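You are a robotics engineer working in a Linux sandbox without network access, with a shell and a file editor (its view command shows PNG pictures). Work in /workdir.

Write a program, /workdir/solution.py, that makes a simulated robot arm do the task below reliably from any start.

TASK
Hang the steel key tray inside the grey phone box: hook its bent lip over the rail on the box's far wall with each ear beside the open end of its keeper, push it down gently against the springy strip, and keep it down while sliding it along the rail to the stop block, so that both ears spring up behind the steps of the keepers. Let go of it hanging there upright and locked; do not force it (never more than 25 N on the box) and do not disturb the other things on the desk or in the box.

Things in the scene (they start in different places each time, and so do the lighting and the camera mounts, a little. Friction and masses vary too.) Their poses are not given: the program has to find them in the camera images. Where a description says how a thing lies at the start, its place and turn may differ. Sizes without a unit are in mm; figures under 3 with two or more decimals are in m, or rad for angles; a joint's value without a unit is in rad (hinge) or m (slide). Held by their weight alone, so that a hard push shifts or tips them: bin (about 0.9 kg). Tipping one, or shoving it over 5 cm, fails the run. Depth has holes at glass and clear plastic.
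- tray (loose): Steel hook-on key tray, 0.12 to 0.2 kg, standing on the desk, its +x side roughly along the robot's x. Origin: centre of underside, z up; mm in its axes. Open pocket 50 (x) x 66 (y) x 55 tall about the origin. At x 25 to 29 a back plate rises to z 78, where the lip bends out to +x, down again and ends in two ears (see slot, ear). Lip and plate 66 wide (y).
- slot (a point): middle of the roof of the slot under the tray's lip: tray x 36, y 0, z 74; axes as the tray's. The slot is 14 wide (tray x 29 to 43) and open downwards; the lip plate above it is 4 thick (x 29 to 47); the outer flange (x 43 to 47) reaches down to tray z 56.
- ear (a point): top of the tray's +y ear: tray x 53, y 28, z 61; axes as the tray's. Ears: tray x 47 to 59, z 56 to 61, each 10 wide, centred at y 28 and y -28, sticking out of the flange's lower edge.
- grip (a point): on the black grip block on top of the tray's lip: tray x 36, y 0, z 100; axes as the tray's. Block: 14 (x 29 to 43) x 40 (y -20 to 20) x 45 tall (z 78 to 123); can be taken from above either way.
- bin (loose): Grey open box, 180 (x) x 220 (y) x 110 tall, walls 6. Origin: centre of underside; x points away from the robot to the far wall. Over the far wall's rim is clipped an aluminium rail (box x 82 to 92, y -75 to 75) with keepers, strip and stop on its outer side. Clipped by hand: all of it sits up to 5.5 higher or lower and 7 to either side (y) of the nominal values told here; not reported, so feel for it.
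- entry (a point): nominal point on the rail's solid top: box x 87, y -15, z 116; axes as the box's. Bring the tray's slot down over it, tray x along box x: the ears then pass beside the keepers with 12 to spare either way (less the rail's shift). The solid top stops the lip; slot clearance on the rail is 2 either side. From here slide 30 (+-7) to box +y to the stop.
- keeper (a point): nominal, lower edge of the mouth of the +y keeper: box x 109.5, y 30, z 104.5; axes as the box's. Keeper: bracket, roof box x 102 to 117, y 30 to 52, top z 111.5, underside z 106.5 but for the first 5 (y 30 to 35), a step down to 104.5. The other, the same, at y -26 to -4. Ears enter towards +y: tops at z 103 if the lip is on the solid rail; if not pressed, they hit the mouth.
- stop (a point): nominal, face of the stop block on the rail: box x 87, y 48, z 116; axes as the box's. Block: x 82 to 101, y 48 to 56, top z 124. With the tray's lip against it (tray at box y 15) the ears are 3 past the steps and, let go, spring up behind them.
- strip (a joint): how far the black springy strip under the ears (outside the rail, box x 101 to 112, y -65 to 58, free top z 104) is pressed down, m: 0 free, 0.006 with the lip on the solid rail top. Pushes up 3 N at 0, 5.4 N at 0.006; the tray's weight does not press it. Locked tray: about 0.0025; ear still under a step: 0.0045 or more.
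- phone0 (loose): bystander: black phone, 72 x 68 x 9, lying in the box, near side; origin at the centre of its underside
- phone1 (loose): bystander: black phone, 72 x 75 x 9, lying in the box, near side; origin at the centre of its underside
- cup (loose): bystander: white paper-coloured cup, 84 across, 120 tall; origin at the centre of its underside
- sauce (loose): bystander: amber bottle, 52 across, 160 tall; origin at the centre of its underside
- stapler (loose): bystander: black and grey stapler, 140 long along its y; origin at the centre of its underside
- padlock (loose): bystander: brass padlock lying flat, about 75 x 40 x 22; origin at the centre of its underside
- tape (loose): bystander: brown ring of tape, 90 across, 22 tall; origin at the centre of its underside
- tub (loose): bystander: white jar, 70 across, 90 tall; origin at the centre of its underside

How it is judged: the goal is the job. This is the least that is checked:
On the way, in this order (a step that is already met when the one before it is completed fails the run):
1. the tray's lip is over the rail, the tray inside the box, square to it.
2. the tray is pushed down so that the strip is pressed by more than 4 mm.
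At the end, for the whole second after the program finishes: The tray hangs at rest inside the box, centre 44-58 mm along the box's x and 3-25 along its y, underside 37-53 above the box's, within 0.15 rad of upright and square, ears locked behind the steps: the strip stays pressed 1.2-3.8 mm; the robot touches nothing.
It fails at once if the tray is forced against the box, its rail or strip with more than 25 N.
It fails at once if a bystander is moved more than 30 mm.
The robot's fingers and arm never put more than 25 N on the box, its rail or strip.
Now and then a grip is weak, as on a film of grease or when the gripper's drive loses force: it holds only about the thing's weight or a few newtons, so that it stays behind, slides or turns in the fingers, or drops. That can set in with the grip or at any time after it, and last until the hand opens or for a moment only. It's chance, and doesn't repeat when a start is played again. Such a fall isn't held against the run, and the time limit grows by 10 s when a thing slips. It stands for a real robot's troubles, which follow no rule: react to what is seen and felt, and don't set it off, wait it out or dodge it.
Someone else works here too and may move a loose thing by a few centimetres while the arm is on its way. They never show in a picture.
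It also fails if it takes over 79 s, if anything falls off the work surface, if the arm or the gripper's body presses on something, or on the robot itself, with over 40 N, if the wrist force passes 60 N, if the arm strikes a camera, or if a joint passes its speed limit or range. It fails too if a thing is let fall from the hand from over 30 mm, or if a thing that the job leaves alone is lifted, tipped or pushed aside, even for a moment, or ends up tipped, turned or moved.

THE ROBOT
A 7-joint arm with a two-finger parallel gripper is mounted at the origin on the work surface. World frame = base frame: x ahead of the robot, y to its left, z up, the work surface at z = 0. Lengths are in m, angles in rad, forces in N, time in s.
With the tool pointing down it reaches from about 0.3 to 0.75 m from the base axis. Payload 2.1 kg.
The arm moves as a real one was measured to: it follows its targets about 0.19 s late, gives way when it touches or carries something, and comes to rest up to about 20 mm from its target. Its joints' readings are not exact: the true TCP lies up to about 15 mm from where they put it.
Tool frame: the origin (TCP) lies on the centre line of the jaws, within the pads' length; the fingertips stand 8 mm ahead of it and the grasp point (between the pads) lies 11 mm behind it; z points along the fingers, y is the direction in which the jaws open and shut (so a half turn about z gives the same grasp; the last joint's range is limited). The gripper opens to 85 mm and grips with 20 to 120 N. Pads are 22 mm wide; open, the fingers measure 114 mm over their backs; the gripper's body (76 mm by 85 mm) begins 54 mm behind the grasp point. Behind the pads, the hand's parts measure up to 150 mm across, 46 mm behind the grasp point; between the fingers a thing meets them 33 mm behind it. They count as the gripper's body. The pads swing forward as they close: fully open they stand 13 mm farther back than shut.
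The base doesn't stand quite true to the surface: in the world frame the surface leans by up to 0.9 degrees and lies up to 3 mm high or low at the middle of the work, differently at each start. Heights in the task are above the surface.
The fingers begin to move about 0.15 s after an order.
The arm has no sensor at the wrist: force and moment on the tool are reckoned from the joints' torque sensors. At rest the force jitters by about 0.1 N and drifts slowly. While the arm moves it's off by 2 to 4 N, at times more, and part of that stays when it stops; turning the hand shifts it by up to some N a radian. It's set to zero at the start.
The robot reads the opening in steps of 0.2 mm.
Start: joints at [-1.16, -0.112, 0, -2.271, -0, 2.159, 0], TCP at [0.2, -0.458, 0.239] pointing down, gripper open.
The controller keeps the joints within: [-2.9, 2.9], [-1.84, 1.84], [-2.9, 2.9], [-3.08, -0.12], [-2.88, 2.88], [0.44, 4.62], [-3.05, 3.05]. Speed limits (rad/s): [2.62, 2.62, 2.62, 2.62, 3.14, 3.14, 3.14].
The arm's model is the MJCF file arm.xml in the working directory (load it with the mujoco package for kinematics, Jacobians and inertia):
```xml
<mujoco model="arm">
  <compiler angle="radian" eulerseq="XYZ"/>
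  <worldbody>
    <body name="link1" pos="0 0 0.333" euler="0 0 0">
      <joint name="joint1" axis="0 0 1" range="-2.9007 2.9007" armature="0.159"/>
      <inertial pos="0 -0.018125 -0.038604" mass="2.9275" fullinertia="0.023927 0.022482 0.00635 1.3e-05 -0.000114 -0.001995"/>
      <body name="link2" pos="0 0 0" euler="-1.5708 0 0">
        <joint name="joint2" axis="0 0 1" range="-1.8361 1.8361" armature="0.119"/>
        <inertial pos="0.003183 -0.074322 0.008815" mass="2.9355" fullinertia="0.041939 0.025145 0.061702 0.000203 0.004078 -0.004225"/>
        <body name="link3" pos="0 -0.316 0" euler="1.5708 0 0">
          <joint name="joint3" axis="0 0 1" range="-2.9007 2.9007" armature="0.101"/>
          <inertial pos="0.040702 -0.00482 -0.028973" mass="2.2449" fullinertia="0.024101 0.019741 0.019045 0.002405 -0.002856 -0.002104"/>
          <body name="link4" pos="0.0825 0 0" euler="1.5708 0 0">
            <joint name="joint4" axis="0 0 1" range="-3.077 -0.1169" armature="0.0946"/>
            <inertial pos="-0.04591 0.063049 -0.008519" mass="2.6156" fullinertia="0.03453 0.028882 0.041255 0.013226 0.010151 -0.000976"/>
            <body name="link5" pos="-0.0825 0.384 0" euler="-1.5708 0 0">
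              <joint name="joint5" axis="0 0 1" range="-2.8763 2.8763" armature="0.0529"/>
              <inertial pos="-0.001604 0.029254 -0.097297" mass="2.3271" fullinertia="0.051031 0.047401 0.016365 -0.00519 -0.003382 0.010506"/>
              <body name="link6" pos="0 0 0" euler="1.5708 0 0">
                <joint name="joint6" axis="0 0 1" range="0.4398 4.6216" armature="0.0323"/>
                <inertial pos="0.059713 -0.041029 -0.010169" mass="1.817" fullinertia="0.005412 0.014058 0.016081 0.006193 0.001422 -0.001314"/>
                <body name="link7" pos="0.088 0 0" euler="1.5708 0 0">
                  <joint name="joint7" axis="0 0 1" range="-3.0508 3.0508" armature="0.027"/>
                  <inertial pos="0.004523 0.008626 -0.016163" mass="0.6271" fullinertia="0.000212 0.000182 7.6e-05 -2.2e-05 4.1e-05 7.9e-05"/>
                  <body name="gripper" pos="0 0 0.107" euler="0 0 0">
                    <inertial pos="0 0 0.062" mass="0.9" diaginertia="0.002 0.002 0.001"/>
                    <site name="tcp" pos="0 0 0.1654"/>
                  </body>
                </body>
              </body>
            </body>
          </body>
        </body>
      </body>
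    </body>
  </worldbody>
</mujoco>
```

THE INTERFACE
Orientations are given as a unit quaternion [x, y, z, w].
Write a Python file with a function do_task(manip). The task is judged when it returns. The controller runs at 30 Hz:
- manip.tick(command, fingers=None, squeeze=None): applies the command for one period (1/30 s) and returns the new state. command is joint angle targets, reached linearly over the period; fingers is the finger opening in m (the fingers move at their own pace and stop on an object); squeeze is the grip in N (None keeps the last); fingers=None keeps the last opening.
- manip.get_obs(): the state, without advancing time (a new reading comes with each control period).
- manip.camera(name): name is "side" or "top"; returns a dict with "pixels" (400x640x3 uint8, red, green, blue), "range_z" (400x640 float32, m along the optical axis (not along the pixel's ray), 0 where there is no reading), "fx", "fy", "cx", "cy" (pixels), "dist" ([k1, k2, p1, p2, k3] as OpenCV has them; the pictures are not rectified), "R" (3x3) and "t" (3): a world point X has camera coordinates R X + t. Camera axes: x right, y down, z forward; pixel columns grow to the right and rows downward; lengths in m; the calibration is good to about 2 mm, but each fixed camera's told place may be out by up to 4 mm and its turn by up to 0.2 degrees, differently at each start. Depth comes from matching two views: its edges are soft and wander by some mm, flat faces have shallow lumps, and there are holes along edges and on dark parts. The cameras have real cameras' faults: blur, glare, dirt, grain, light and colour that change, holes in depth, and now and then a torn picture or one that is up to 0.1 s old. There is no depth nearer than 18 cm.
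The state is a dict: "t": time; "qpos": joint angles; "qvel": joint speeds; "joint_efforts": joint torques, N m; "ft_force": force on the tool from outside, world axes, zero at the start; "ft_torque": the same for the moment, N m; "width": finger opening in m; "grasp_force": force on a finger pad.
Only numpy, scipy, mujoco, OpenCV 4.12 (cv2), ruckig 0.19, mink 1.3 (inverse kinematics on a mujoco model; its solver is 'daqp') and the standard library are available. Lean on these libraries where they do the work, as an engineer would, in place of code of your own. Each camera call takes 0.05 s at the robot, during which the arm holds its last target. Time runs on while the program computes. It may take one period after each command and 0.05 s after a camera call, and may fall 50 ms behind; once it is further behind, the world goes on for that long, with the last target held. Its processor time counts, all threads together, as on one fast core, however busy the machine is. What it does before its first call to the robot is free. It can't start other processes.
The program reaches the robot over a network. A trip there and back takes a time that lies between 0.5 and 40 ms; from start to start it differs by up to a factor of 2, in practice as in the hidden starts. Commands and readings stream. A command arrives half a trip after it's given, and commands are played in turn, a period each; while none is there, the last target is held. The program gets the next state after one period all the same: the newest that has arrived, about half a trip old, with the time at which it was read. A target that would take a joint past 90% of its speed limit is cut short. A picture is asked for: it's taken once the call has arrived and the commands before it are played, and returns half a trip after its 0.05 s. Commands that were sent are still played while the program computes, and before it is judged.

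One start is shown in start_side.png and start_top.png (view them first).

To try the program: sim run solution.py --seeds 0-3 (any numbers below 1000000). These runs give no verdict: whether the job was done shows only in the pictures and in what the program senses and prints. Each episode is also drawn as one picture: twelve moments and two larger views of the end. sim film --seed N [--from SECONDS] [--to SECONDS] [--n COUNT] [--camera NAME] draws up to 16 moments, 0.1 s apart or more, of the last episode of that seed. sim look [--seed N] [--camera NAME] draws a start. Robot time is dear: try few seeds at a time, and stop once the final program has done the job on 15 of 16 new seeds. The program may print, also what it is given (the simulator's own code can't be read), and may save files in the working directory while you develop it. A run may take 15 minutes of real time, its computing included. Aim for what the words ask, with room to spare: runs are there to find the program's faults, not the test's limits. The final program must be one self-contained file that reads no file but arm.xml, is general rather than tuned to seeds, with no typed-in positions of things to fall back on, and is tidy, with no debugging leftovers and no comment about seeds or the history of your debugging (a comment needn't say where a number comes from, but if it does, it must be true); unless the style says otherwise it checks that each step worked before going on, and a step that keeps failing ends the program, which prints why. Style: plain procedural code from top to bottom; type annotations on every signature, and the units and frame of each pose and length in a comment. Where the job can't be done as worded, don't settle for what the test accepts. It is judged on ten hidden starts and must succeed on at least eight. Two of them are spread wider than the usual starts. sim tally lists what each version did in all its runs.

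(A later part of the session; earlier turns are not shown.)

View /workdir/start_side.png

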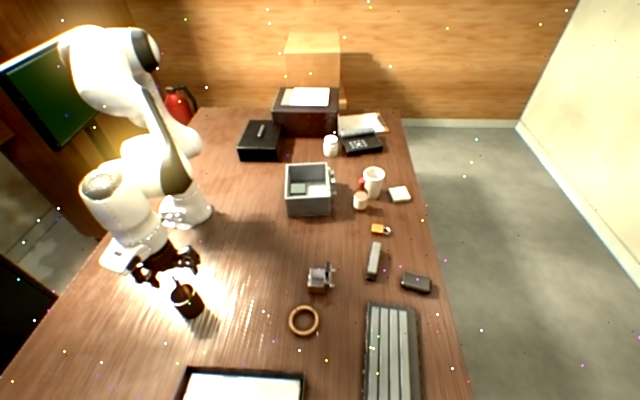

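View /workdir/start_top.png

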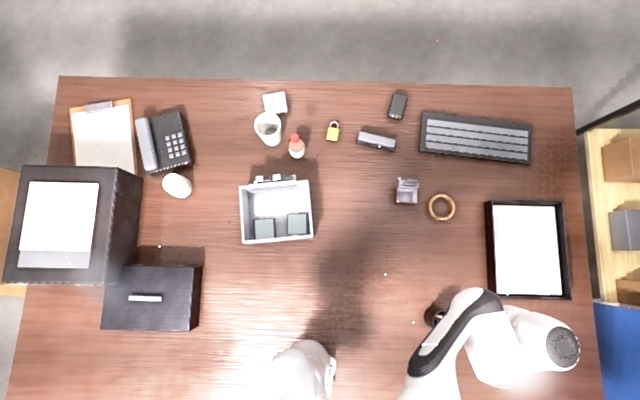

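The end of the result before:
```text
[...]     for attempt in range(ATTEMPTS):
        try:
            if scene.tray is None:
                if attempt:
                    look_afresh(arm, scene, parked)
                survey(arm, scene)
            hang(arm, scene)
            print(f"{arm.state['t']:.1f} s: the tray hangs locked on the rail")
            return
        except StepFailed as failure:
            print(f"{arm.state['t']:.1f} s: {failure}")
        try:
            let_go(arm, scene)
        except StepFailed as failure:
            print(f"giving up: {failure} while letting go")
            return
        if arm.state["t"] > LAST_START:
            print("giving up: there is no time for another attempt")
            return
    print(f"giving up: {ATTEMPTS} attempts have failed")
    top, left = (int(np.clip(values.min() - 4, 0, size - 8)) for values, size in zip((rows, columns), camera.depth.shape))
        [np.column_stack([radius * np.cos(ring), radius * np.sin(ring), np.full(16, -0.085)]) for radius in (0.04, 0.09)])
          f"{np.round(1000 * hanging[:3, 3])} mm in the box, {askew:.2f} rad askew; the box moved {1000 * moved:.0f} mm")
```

```bash
cd /workdir; sed -n 278,540p solution.py
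```

```bash
cd /workdir; sed -n 540,800p solution.py
```

```text

    `spread` says how far off the guess may be along and about the part's axes (m, rad); 0 fixes that freedom.
    Also returns the share of the part's visible pixels that the measured depth confirms.
    """
    blocks, guess = part
    area = window(camera, part)
    measured = camera.depth[area]
    fine = 3 if measured.size < 3000 else 2  # rays per pixel, each way
    rays = cv2.resize(camera.rays[area], None, fx=fine, fy=fine)
    behind = backdrop(camera, rays, others)
    centre = corners(blocks).mean(axis=0)  # part frame
    size = np.linalg.norm(corners(blocks) - centre, axis=1).mean()
    free = np.flatnonzero(spread)
    steps = np.repeat([0.001, 0.001 / size], 3)
    prior = (steps[free] / np.asarray(spread)[free]) ** 2

    def moved(change: Array) -> Array:
        return guess @ pose(centre + change[:3], change[3:]) @ pose(-centre)

    def soften(depth: Array) -> Array:
        blurred = cv2.GaussianBlur(depth, (0, 0), BLUR[camera.name] * fine)
        return cv2.resize(blurred, measured.shape[::-1], interpolation=cv2.INTER_AREA)

    def render(change: Array) -> Array:
        return soften(np.minimum(cast(camera.origin, rays, (blocks, moved(change))), behind))

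    change = np.zeros(6)
    for index in range(rounds):
        rendered = render(change)
        if index % 2 == 0:
            slopes = np.array([(render(change + step) - render(change - step)).ravel() / 2
                               for step in np.diag(steps)[free]])
        # Depth is less certain at edges, because they wander.
        noise = np.hypot(0.004, 0.35 * np.hypot(*np.gradient(rendered))).ravel()
        misfit = np.nan_to_num(rendered - measured, nan=9).ravel()
        tolerance = 3.0 if index < rounds / 2 else 1.5
        weights = 0.15 / noise ** 2 / (1 + (misfit / noise / tolerance) ** 2) ** 2
        change[free] -= steps[free] * np.linalg.solve((slopes * weights) @ slopes.T + np.diag(prior),
                                                      (slopes * weights) @ misfit + prior * change[free] / steps[free])
    covered = ((soften(behind) - rendered > 0.015) & np.isfinite(measured)).ravel()
    unhidden = covered & (misfit < 0.04)
    confirmed = np.count_nonzero(covered & (np.abs(misfit) < 2 * noise))
    return moved(change), confirmed / max(np.count_nonzero(unhidden), np.count_nonzero(covered) / 2, 40)


def height_map(camera: Camera, known: list[Part]) -> Array:
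    """Height (m) of what the camera sees over each cell of the desk, leaving out the `known` parts."""
    explained = cv2.erode(backdrop(camera, camera.rays, known), np.ones((5, 5))) - 0.008
    points = (camera.origin + camera.rays * camera.depth[..., None])[camera.depth < explained]
    points = place(np.linalg.inv(camera.desk), points)
    cells = np.rint((points[:, :2] - MAP_ORIGIN) / CELL).astype(int)
    keep = np.all((cells >= 0) & (cells < MAP_SHAPE), axis=1) & (points[:, 2] < 0.3)
    heights = np.zeros(MAP_SHAPE, np.float32)
    np.maximum.at(heights, tuple(cells[keep].T), points[keep, 2])
    return heights


def outline(part: Part, xs: Array, ys: Array) -> Array:
    """Height (m) of a part, posed in the desk frame, over the grid `xs` by `ys` (m, desk frame)."""
    far = 200.0  # m; rays from this height are as good as parallel
    x, y = np.meshgrid(xs, ys, indexing="ij")
    rays = np.dstack([x / far, y / far, -np.ones_like(x)]).astype(np.float32)
    return np.maximum(far - cast(np.array([0, 0, far]), rays, part), 0)


def detect(heights: Array, blocks: Array, attitudes: list[Array], radius: float) -> tuple[float, Array]:
    """Best match in a height map for a shape that fits within `radius` (m), in any of its `attitudes` (poses about
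    the desk's origin): the correlation and the desk-frame pose."""
    half = round(radius / CELL)
    grid = CELL * np.arange(-half, half + 1)
    heights = cv2.GaussianBlur(heights, (0, 0), 1)
    heights[::2, ::2] += 0.002  # keeps the correlation defined over the bare desk
    found = []
    for attitude in attitudes:
        template = cv2.GaussianBlur(outline((blocks + [-0.002, 0.002], attitude), grid, grid), (0, 0), 1)
        _, score, _, (column, row) = cv2.minMaxLoc(cv2.matchTemplate(heights, template, cv2.TM_CCOEFF_NORMED))
        found.append((score, pose([*(MAP_ORIGIN + CELL * np.array([row + half, column + half])), 0]) @ attitude))
    return max(found, key=lambda item: item[0])


def yaws(limit: float, step: float) -> list[Array]:
    """Poses turned about z by multiples of `step`, up to `limit` either way (rad)."""
    count = round(limit / step)
    return [pose(turn=[0, 0, step * index]) for index in range(-count, count + 1)]


def box_part(scene: Scene) -> Part:
    """The box with its rail."""
    return np.concatenate([BOX, RAIL + scene.rail_shift[:3, 3:]]), scene.box


def hand_part(arm: Arm, scene: Scene) -> Part:
    """The hand where the cameras should see it."""
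    return hand_blocks(arm.state["width"]), pose(scene.arm_error) @ tcp(arm)


def find_box(scene: Scene) -> None:
    """Locate the box and its rail in both cameras' pictures, and shift the top camera to agree with the side one."""
    side, top = scene.side, scene.top
    shape = box_part(scene)[0]
    planar = [0.02, 0.02, 0, 0, 0, 0.2]
    guess = top.desk @ detect(height_map(top, []), shape, yaws(1.3, 0.05), 0.15)[1]
    from_top, top_match = fit(top, (shape, guess), [], planar)
    guess = side.desk @ relative(top.desk, from_top)
    guess = search(side, (shape, guess), [], [0.015, 0.015, 0], [pose()])
    from_side, side_match = fit(side, (shape, guess), [], planar)
    if min(top_match, side_match) < 0.6:
        raise StepFailed("the box is not to be seen")
    shifts = [relative(box, fit(camera, (RAIL, box), [(BOX, box)], [0, 0.006, 0.005, 0, 0, 0])[0])[:3, 3]
              for camera, box in ((top, from_top), (side, from_side))]
    scene.rail_shift = pose(np.clip(np.mean(shifts, axis=0), [0, -0.007, -0.0055], [0, 0.007, 0.0055]))
    scene.box = from_side @ pose(turn=[0, 0, yaw_of(relative(from_side, from_top)) / 2])
    offset = from_side[:3, 3] - from_top[:3, 3]
    top.origin, top.desk = top.origin + offset, pose(offset) @ top.desk


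def find_tray(scene: Scene) -> Array:
    """Seen-world pose of the tray, standing or fallen, on the desk or in the box."""
    top, others = scene.top, [box_part(scene)]
    heights = height_map(top, others)
    correlation, guess = detect(heights, TRAY, yaws(np.pi, 0.15), 0.072)
    tray, match = fit(top, (TRAY, top.desk @ guess), others, [0.02, 0.02, 0, 0, 0, 0.3])
    if correlation > 0.8 and match > 0.85 and not in_box(scene, tray):
        return tray
    found = []
    for turn in [(0, 0, 0)] + FALLEN:
        points = place(pose(turn=turn), corners(TRAY))
        resting = pose([*(-(points.min(axis=0) + points.max(axis=0))[:2] / 2), -points[:, 2].min()], turn)
        correlation, guess = detect(heights, TRAY, [yaw @ resting for yaw in yaws(np.pi, 0.17)], 0.088)
        guess = search(top, (TRAY, top.desk @ guess), others, [0.005, 0.005, 0.02], [pose()])
        tray, match = fit(top, (TRAY, guess), others, [0.02, 0.02, 0.02, 0.3, 0.3, 0.3], 11)
        found.append((correlation + match, match, tray))
    _, match, tray = max(found, key=lambda item: item[0])
    if match < 0.75:
        raise StepFailed("the tray is not to be seen")
    return tray


def in_box(scene: Scene, tray: Array) -> bool:
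    """Whether the middle of a tray posed in the seen world lies over the box's floor."""
    return bool(np.all(np.abs(place(relative(scene.box, tray), SLOT / 2)[:2]) < BOX[0, :2, 1]))


def look(arm: Arm, camera: Camera, count: int) -> None:
    """Renew a camera's depth from `count` pictures."""
    camera.depth = read_depth(arm.manip, camera.name, count)[1]
    arm.state = arm.manip.get_obs()


def track_box(scene: Scene, others: list[Part]) -> float:
    """Update the box's pose from the side camera's picture; returns how far its rail has moved, m."""
    shape, before = box_part(scene)
    guess = search(scene.side, (shape, before), others, [0.06, 0.06, 0], yaws(0.3, 0.06))
    box, match = fit(scene.side, (shape, guess), others, [0.02, 0.02, 0, 0, 0, 0.2])
    change = relative(before, box)
    moved = float(np.linalg.norm(place(change, ENTRY) - ENTRY))
    if match < 0.55:
        raise StepFailed("the box is not where it was")
    same = moved < 0.003 and abs(yaw_of(change)) < 0.025
    scene.box = before @ pose(change[:3, 3] / 2, turn_of(change) / 2) if same else box
    return moved


# ---------------------------------------------------------------- motion

def forward(joints: Array) -> Array:
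    """TCP pose (arm world) at given joint angles."""
    KINEMATICS.update(joints)
    return KINEMATICS.get_transform_frame_to_world("tcp", "site").as_matrix()


def tcp(arm: Arm) -> Array:
    """TCP pose (arm world) as the joints read."""
    return forward(arm.state["qpos"])


def inverse(target: Array, joints: Array, rounds: int) -> Array:
    """Joint angles for a TCP pose (arm world), starting from `joints`."""
    KINEMATICS.update(joints)
    TCP_TASK.set_target(mink.SE3.from_matrix(target))
    for _ in range(rounds):
        change = mink.solve_ik(KINEMATICS, [TCP_TASK, ELBOW_TASK], 1.0, "daqp", 1e-4, limits=JOINT_LIMITS)
        KINEMATICS.integrate_inplace(change, 1.0)
    return KINEMATICS.q


def force(arm: Arm) -> Array:
    """Smoothed force on the tool, N, arm world."""
    return np.mean(arm.forces, axis=0)


def solve(target: Array) -> Array | None:
    """Joint angles for a TCP pose (arm world) that keep clear of the wrist's singularity and limits, if any."""
    heading = np.arctan2(target[1, 3], target[0, 3])
    spin = np.angle(np.exp(1j * (heading - np.arctan2(target[0, 1] + target[1, 0], target[0, 0] - target[1, 1]))))
    joints = np.array([heading, 0.1, 0, -2.1, 0, 2.2, np.clip(spin, -2.8, 2.8)])
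    start = forward(joints)
    for share in np.linspace(0.2, 1, 5):
        joints = inverse(blend(start, target, share), joints, 3)
    reached = np.allclose(forward(joints), target, atol=0.001)
    return joints if reached and 0.7 < joints[5] < 2.9 and joints[3] > -2.85 and abs(joints[6]) < 2.8 else None


def drive(arm: Arm, joints: Array, fingers: float | None = None) -> None:
    """Track joint angles for one period, making up for the arm's lag, sag and joint friction."""
    KINEMATICS.update(joints)
    speed = (joints - arm.joints[-1]) / DT
    acceleration = (speed - (arm.joints[-1] - arm.joints[-2]) / DT) / DT
    arm.joints.append(joints)
    jacobian, inertial = np.zeros((6, 7)), np.zeros(7)
    mujoco.mj_forward(MODEL, KINEMATICS.data)
    mujoco.mj_jacSite(MODEL, KINEMATICS.data, jacobian[:3], jacobian[3:], MODEL.site("tcp").id)
    mujoco.mj_mulM(MODEL, KINEMATICS.data, inertial, acceleration)
    stiffness = JOINT_STIFFNESS + jacobian.T @ TOOL_STIFFNESS @ jacobian
    damping = JOINT_DAMPING + jacobian.T @ TOOL_DAMPING @ jacobian
    # The reading is compared with the target of three periods ago, and not at all along the soft axes.
    error = arm.joints[1] - arm.state["qpos"]
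    speed_error = (arm.joints[1] - arm.joints[0]) / DT - arm.state["qvel"]
    error -= np.linalg.pinv(jacobian * [1, 1, 0, 1, 1, 1, 1])[:, :3] @ arm.soft.T @ arm.soft @ jacobian[:3] @ error
    arm.bias = arm.bias + 2.5 * DT * stiffness @ np.clip(error, -0.004, 0.004)
    arm.friction = np.clip(arm.friction + (speed * DT + 0.04 * error) / 0.0003, -1, 1)
    torque = (inertial + damping @ (speed + acceleration * DT / 2) + JOINT_FRICTION * arm.friction + arm.bias
              + jacobian[:3].T @ arm.push)
    command = joints + 0.7 * error + 0.07 * speed_error + np.linalg.solve(stiffness, torque)
    arm.state = arm.manip.tick(np.clip(command, *MODEL.jnt_range.T), fingers=fingers, squeeze=SQUEEZE)
    arm.forces.append(arm.state["ft_force"])


def tick(arm: Arm, fingers: float | None = None) -> None:
    """Track arm.target for one period; `fingers` orders a new opening (m)."""
    drive(arm, inverse(arm.target, arm.joints[-1], 2), fingers)


def wait(arm: Arm, seconds: float) -> None:
    """Hold the target for a time."""
    for _ in range(round(seconds / DT)):
        tick(arm)


def settle(arm: Arm) -> None:
    """Hold the target until the arm rests on it, for 1.2 s at the most."""
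    recent = deque(maxlen=5)
    for _ in range(round(1.2 / DT)):
        tick(arm)
        recent.append(tcp(arm)[:3, 3] - arm.target[:3, 3])
        if len(recent) == 5 and np.abs(recent).max() < 0.001 and np.ptp(recent, axis=0).max() < 0.0002:
            return


def profile(length: float, speed: float, acceleration: float) -> list[float]:
    """Share (0 to 1) of a jerk-limited move of some length (m or rad) that is done after each period."""
    length = max(length, 1e-5)
    request, trajectory = ruckig.InputParameter(1), ruckig.Trajectory(1)
    request.current_position, request.target_position = [0.0], [length]
    request.max_velocity, request.max_acceleration, request.max_jerk = [speed], [acceleration], [4 * acceleration]
    ruckig.Ruckig(1).calculate(request, trajectory)
    times = np.minimum(np.arange(DT, trajectory.duration + DT, DT), trajectory.duration)
    return [trajectory.at_time(time)[0][0] / length for time in times]


def path(start: Array, goal: Array, pace: Pace) -> list[Array]:
    """Poses, one per period, on a straight move between two poses of the same frame."""
    speed, acceleration, turn_speed = pace
```

```text
    speed, acceleration, turn_speed = pace
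    change = relative(start, goal)
    length = max(np.linalg.norm(change[:3, 3]), np.linalg.norm(turn_of(change)) * speed / turn_speed)
    return [blend(start, goal, share) for share in profile(length, speed, acceleration)]


def halt(arm: Arm) -> None:
    """Make the present pose the target, so that the arm stops working against whatever holds it back."""
    arm.target, arm.friction = tcp(arm), np.zeros(7)
    arm.joints.extend([inverse(arm.target, arm.state["qpos"], 3)] * arm.joints.maxlen)


def feel_along(arm: Arm, goal: Array, pace: Pace, limit: float) -> bool:
    """Move the TCP towards `goal` (arm world); stops and returns True on meeting a force over `limit` (N)."""
    zero, bias = force(arm), arm.bias
    for target in path(arm.target, goal, pace):
        arm.target = target
        tick(arm)
        if np.linalg.norm(force(arm) - zero) > limit:
            halt(arm)
            arm.bias = bias
            return True
    return False


def move(arm: Arm, goal: Array, pace: Pace, limit: float = 14.0) -> None:
    """Move the TCP to `goal` (arm world); meeting a force over `limit` (N) on the way fails the step."""
    if feel_along(arm, goal, pace, limit):
        raise StepFailed("the arm met something on its way")


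def swing(arm: Arm, goal: Array) -> None:
    """Move straight in joint space to the angles `goal`."""
    start = arm.joints[-1]
    for share in profile(np.max(np.abs(goal - start) / [0.9, 0.9, 0.9, 0.9, 1.3, 1.3, 1.5]), 1.0, 2.0):
        drive(arm, start + share * (goal - start))
    arm.target = forward(goal)


def rise(arm: Arm, height: float) -> None:
    """Move the TCP straight up to `height` (m, arm world), if it is lower."""
    if arm.target[2, 3] < height - 0.005:
        move(arm, pose([0, 0, height - arm.target[2, 3]]) @ arm.target, FAST)


def set_fingers(arm: Arm, opening: float) -> None:
    """Order an opening (m) and wait until the fingers have stopped."""
    widths = deque(maxlen=4)
    tick(arm, opening)
    for index in range(round(1.5 / DT)):
        tick(arm)
        widths.append(arm.state["width"])
        if index > 9 and np.ptp(widths) < 0.0003:
            return


# ---------------------------------------------------------------- the job

def rail_frame(scene: Scene) -> Array:
    """Pose of the rail frame, seen world."""
    return scene.box @ scene.rail_shift


def at_entry(scene: Scene, offset: Any) -> Array:
    """Seen-world pose of the upright tray with its slot at `offset` (m, rail frame) from the entry point."""
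    return rail_frame(scene) @ pose(ENTRY + offset - SLOT)


def from_entry(scene: Scene, tray: Array) -> Array:
    """Offset (m, rail frame) from the entry point of the slot of a tray posed in the seen world."""
    return place(relative(rail_frame(scene), tray), SLOT) - ENTRY


def is_hooked(scene: Scene, tray: Array) -> bool:
    """Whether a tray posed in the seen world has its lip over the rail."""
    x, y, z = from_entry(scene, tray)
    return abs(x) < 0.008 and -0.03 < y < 0.045 and -0.02 < z < 0.011


def held_tray(arm: Arm, scene: Scene) -> Array:
    """Seen-world pose of the gripped tray."""
    return pose(scene.arm_error) @ tcp(arm) @ arm.held


def held_slot(arm: Arm, scene: Scene) -> Array:
    """Offset (m, rail frame) from the entry point of the gripped tray's slot."""
    return from_entry(scene, held_tray(arm, scene))


def tcp_for(arm: Arm, scene: Scene, tray: Array) -> Array:
    """TCP pose (arm world) that puts the gripped tray at `tray` (seen world)."""
    return pose(-scene.arm_error) @ tray @ np.linalg.inv(arm.held)


def choose_grasp(scene: Scene, tray: Array) -> Array:
    """TCP pose in the tray frame: from above, across the block's thickness, the way round that suits the wrist."""
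    options = [pose(GRIP, [0, 0, yaw]) @ pose(turn=[np.pi, 0, 0]) for yaw in (-np.pi / 2, np.pi / 2)]
    wrist = [max(abs(np.arctan2(frame[1, 3], frame[0, 3]) - yaw_of(frame) - yaw_of(option))
                 for frame in (tray, at_entry(scene, 0))) for option in options]
    return options[int(wrist[0] > 2.7 and wrist[1] < wrist[0])]


def find_arm_error(arm: Arm, scene: Scene) -> Array:
    """Where the side camera's picture shows the open hand, less where the joints put it: m."""
    shape, guess = hand_part(arm, scene)
    others = [box_part(scene)] + ([] if scene.tray is None else [(TRAY, scene.tray)])
    fingers = shape[shape[:, 2, 1] > -0.08]
    guess = search(scene.side, (fingers, guess), others, [0.025, 0.025, 0.025], [pose()])
    hand, match = fit(scene.side, (shape, guess), others + [(WRIST, guess)], [0.01, 0.01, 0.01, 0, 0, 0], 9)
    if match < 0.5:
        raise StepFailed("the hand is not to be seen")
    return hand[:3, 3] - tcp(arm)[:3, 3]


def find_hung_tray(scene: Scene, others: list[Part]) -> Array | None:
    """Seen-world pose of the tray if the side camera's picture shows it on the rail."""
    others = others + [box_part(scene)]
    guess = at_entry(scene, [0, TRAVEL / 2, 0.004])
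    guess = search(scene.side, (TRAY, guess), others, [0.015, 0.03, 0.005], [pose()])
    tray, match = fit(scene.side, (TRAY, guess), others, [0.02, 0.02, 0.02, 0.2, 0.2, 0.2], 9)
    return tray if match > 0.7 and is_hooked(scene, tray) else None


def track_tray(arm: Arm, scene: Scene) -> Array | None:
    """Seen-world pose in which to grip the tray, if the side camera's picture shows it near where it last rested."""
    hand = hand_part(arm, scene)
    if is_hooked(scene, scene.tray):
        track_box(scene, [hand, (TRAY, scene.tray)])
        tray = find_hung_tray(scene, [hand])
        return None if tray is None else at_entry(scene, from_entry(scene, tray) * [0, 1, 1])
    others = [box_part(scene), hand]
    guess = search(scene.side, (TRAY, scene.tray), others, [0.06, 0.06, 0], yaws(0.45, 0.15))
    tray, match = fit(scene.side, (TRAY, guess), others, [0.02, 0.02, 0, 0, 0, 0.3])
    return tray if match > 0.7 else None


def is_holding(arm: Arm) -> bool:
    """Whether the fingers were shut on the tray and still have it between them."""
    return arm.held is not None and arm.state["width"] > 0.010


def check_held(arm: Arm) -> None:
    """Fail if the tray has been lost."""
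    if not is_holding(arm):
        raise StepFailed("the tray has slipped out of the fingers")


def check_grip(arm: Arm) -> None:
    """Fail unless the fingers are shut on the grip block with their full force."""
    if not 0.010 < arm.state["width"] < 0.018:
        raise StepFailed("the grip block is not between the fingers")
    if arm.state["grasp_force"] < 0.75 * SQUEEZE:
        raise StepFailed("the grip is weak")


def pick(arm: Arm, scene: Scene) -> None:
    """Come down over the tray in stages, looking at each in case it has been moved, and grip its block."""
    grasp = choose_grasp(scene, scene.tray)
    tick(arm, OPENING)
    stages = [(HOVER, FAST, 14.0), (0.047, FAST, 12.0), (0.0, CAREFUL, 6.0)]  # m above the grasp, pace, N
    stage = 0
    for count in range(8):
        height, pace, limit = stages[stage]
        move(arm, pose(-scene.arm_error) @ scene.tray @ pose([0, 0, height]) @ grasp, pace, limit)
        settle(arm)
        look(arm, scene.side, 4)
        if stage < 2:
            error = find_arm_error(arm, scene)
            scene.arm_error = (scene.arm_error + error) / 2 if count else error
        expected, scene.tray = scene.tray, track_tray(arm, scene)
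        if scene.tray is None:
            raise StepFailed("the tray is not where it was")
        if np.linalg.norm(place(scene.tray, GRIP) - place(expected, GRIP)) > (0.006 if stage else 0.02):
            if stage == 2:
                move(arm, pose([0, 0, stages[1][0]]) @ arm.target, CAREFUL)
            stage = min(stage, 1)
        elif stage < 2:
            stage += 1
        else:
            set_fingers(arm, 0.0)
            arm.held = np.linalg.inv(grasp)
            check_grip(arm)
            return
    raise StepFailed("the tray does not stay in one place")


def measure_held(arm: Arm, scene: Scene, pictures: int) -> tuple[float, float]:
    """Come to rest, look, and update the tray's pose in the hand; returns how far it has shifted and turned (m, rad).

    The hand holds the tray square more exactly than the camera can tell, so a small turn is put down to noise.
    """
    settle(arm)
    look(arm, scene.side, pictures)
    check_held(arm)
    hand = hand_part(arm, scene)
    others = [box_part(scene), hand]
    expected = hand[1] @ arm.held
    rolls = [pose(GRIP, [roll, 0, 0]) @ pose(-GRIP) for roll in (0, -0.25, 0.25, -0.5, 0.5)]
    guess = search(scene.side, (TRAY, expected), others, [0.015, 0.02, 0.03], rolls)
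    tray, match = fit(scene.side, (TRAY, guess), others, [0.02, 0.02, 0.02, 0.3, 0.2, 0.1], 9)
    if np.linalg.norm(turn_of(relative(expected, tray))) < 0.11:
        guess = pose(place(tray, SLOT / 2) - place(expected, SLOT / 2)) @ expected
        tray, match = fit(scene.side, (TRAY, guess), others, [0.02, 0.02, 0.02, 0, 0, 0])
    change = relative(expected, tray)
    if match < 0.6:
        raise StepFailed("the tray is not to be seen in the hand")
    arm.held = relative(hand[1], tray)
    return float(np.linalg.norm(place(change, GRIP) - GRIP)), float(np.linalg.norm(turn_of(change)))


def lift(arm: Arm, scene: Scene) -> None:
    """Lift the tray a little and see that it came along."""
    move(arm, pose([0, 0, 0.02]) @ arm.target, CAREFUL)
    shift, turn = measure_held(arm, scene, 4)
    if shift > 0.011 or turn > 0.1:
        raise StepFailed("the tray did not follow the hand")
    check_grip(arm)


def measure_over_box(arm: Arm, scene: Scene, pictures: int) -> float:
    """Measure the gripped tray and the box in one look; returns the larger of their shifts, m."""
    shift, _ = measure_held(arm, scene, pictures)
    return max(shift, track_box(scene, [hand_part(arm, scene), (TRAY, held_tray(arm, scene))]))


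def carry(arm: Arm, scene: Scene) -> None:
    """Bring the tray over the box and lower its pocket into it, well short of the rail."""
    rise(arm, arm.target[2, 3] + CARRY - place(np.linalg.inv(scene.side.desk), held_tray(arm, scene)[:3, 3])[2])
    above, inside = [-0.032, 0, CARRY + SLOT[2] - ENTRY[2]], [-0.032, 0, 0.032]  # m from the entry point, rail frame
    for _ in range(3):
        move(arm, tcp_for(arm, scene, at_entry(scene, above)), FAST)
        if measure_over_box(arm, scene, 4) > 0.02:
            continue
        if not feel_along(arm, tcp_for(arm, scene, at_entry(scene, inside)), CAREFUL, 6.0):
            return
    raise StepFailed("the tray does not get into the box")


def press_down(arm: Arm, scene: Scene) -> Array:
    """Lower the tray until it is resisted by more than the strip; returns the force read before (N, arm world)."""
    zero = force(arm)
    up = rail_frame(scene)[:3, 2]
    depth = held_slot(arm, scene)[2] + 0.02
    touched = feel_along(arm, pose(-depth * up) @ arm.target, CREEP, 7.0)
    check_held(arm)
    if not touched:
        raise StepFailed("the tray found no rail under it")
    return zero


def hook_on(arm: Arm, scene: Scene) -> Array:
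    """Lower the tray into the box and its lip over the rail; returns the free force reading (N, arm world)."""
    # The back plate keeps the lip from going too far out, so a flange that lands on the rail was not far enough.
    for outwards in (0.0, 0.002, 0.0035):
        if measure_over_box(arm, scene, 8) > 0.012:
            move(arm, tcp_for(arm, scene, at_entry(scene, [-0.015, 0, 0.034])), CAREFUL, 6.0)
            measure_over_box(arm, scene, 8)
        move(arm, tcp_for(arm, scene, at_entry(scene, [outwards, 0, 0.029])), (0.04, 0.1, 0.3), 6.0)
        settle(arm)
        zero = press_down(arm, scene)
        if held_slot(arm, scene)[2] < SEATED:
```

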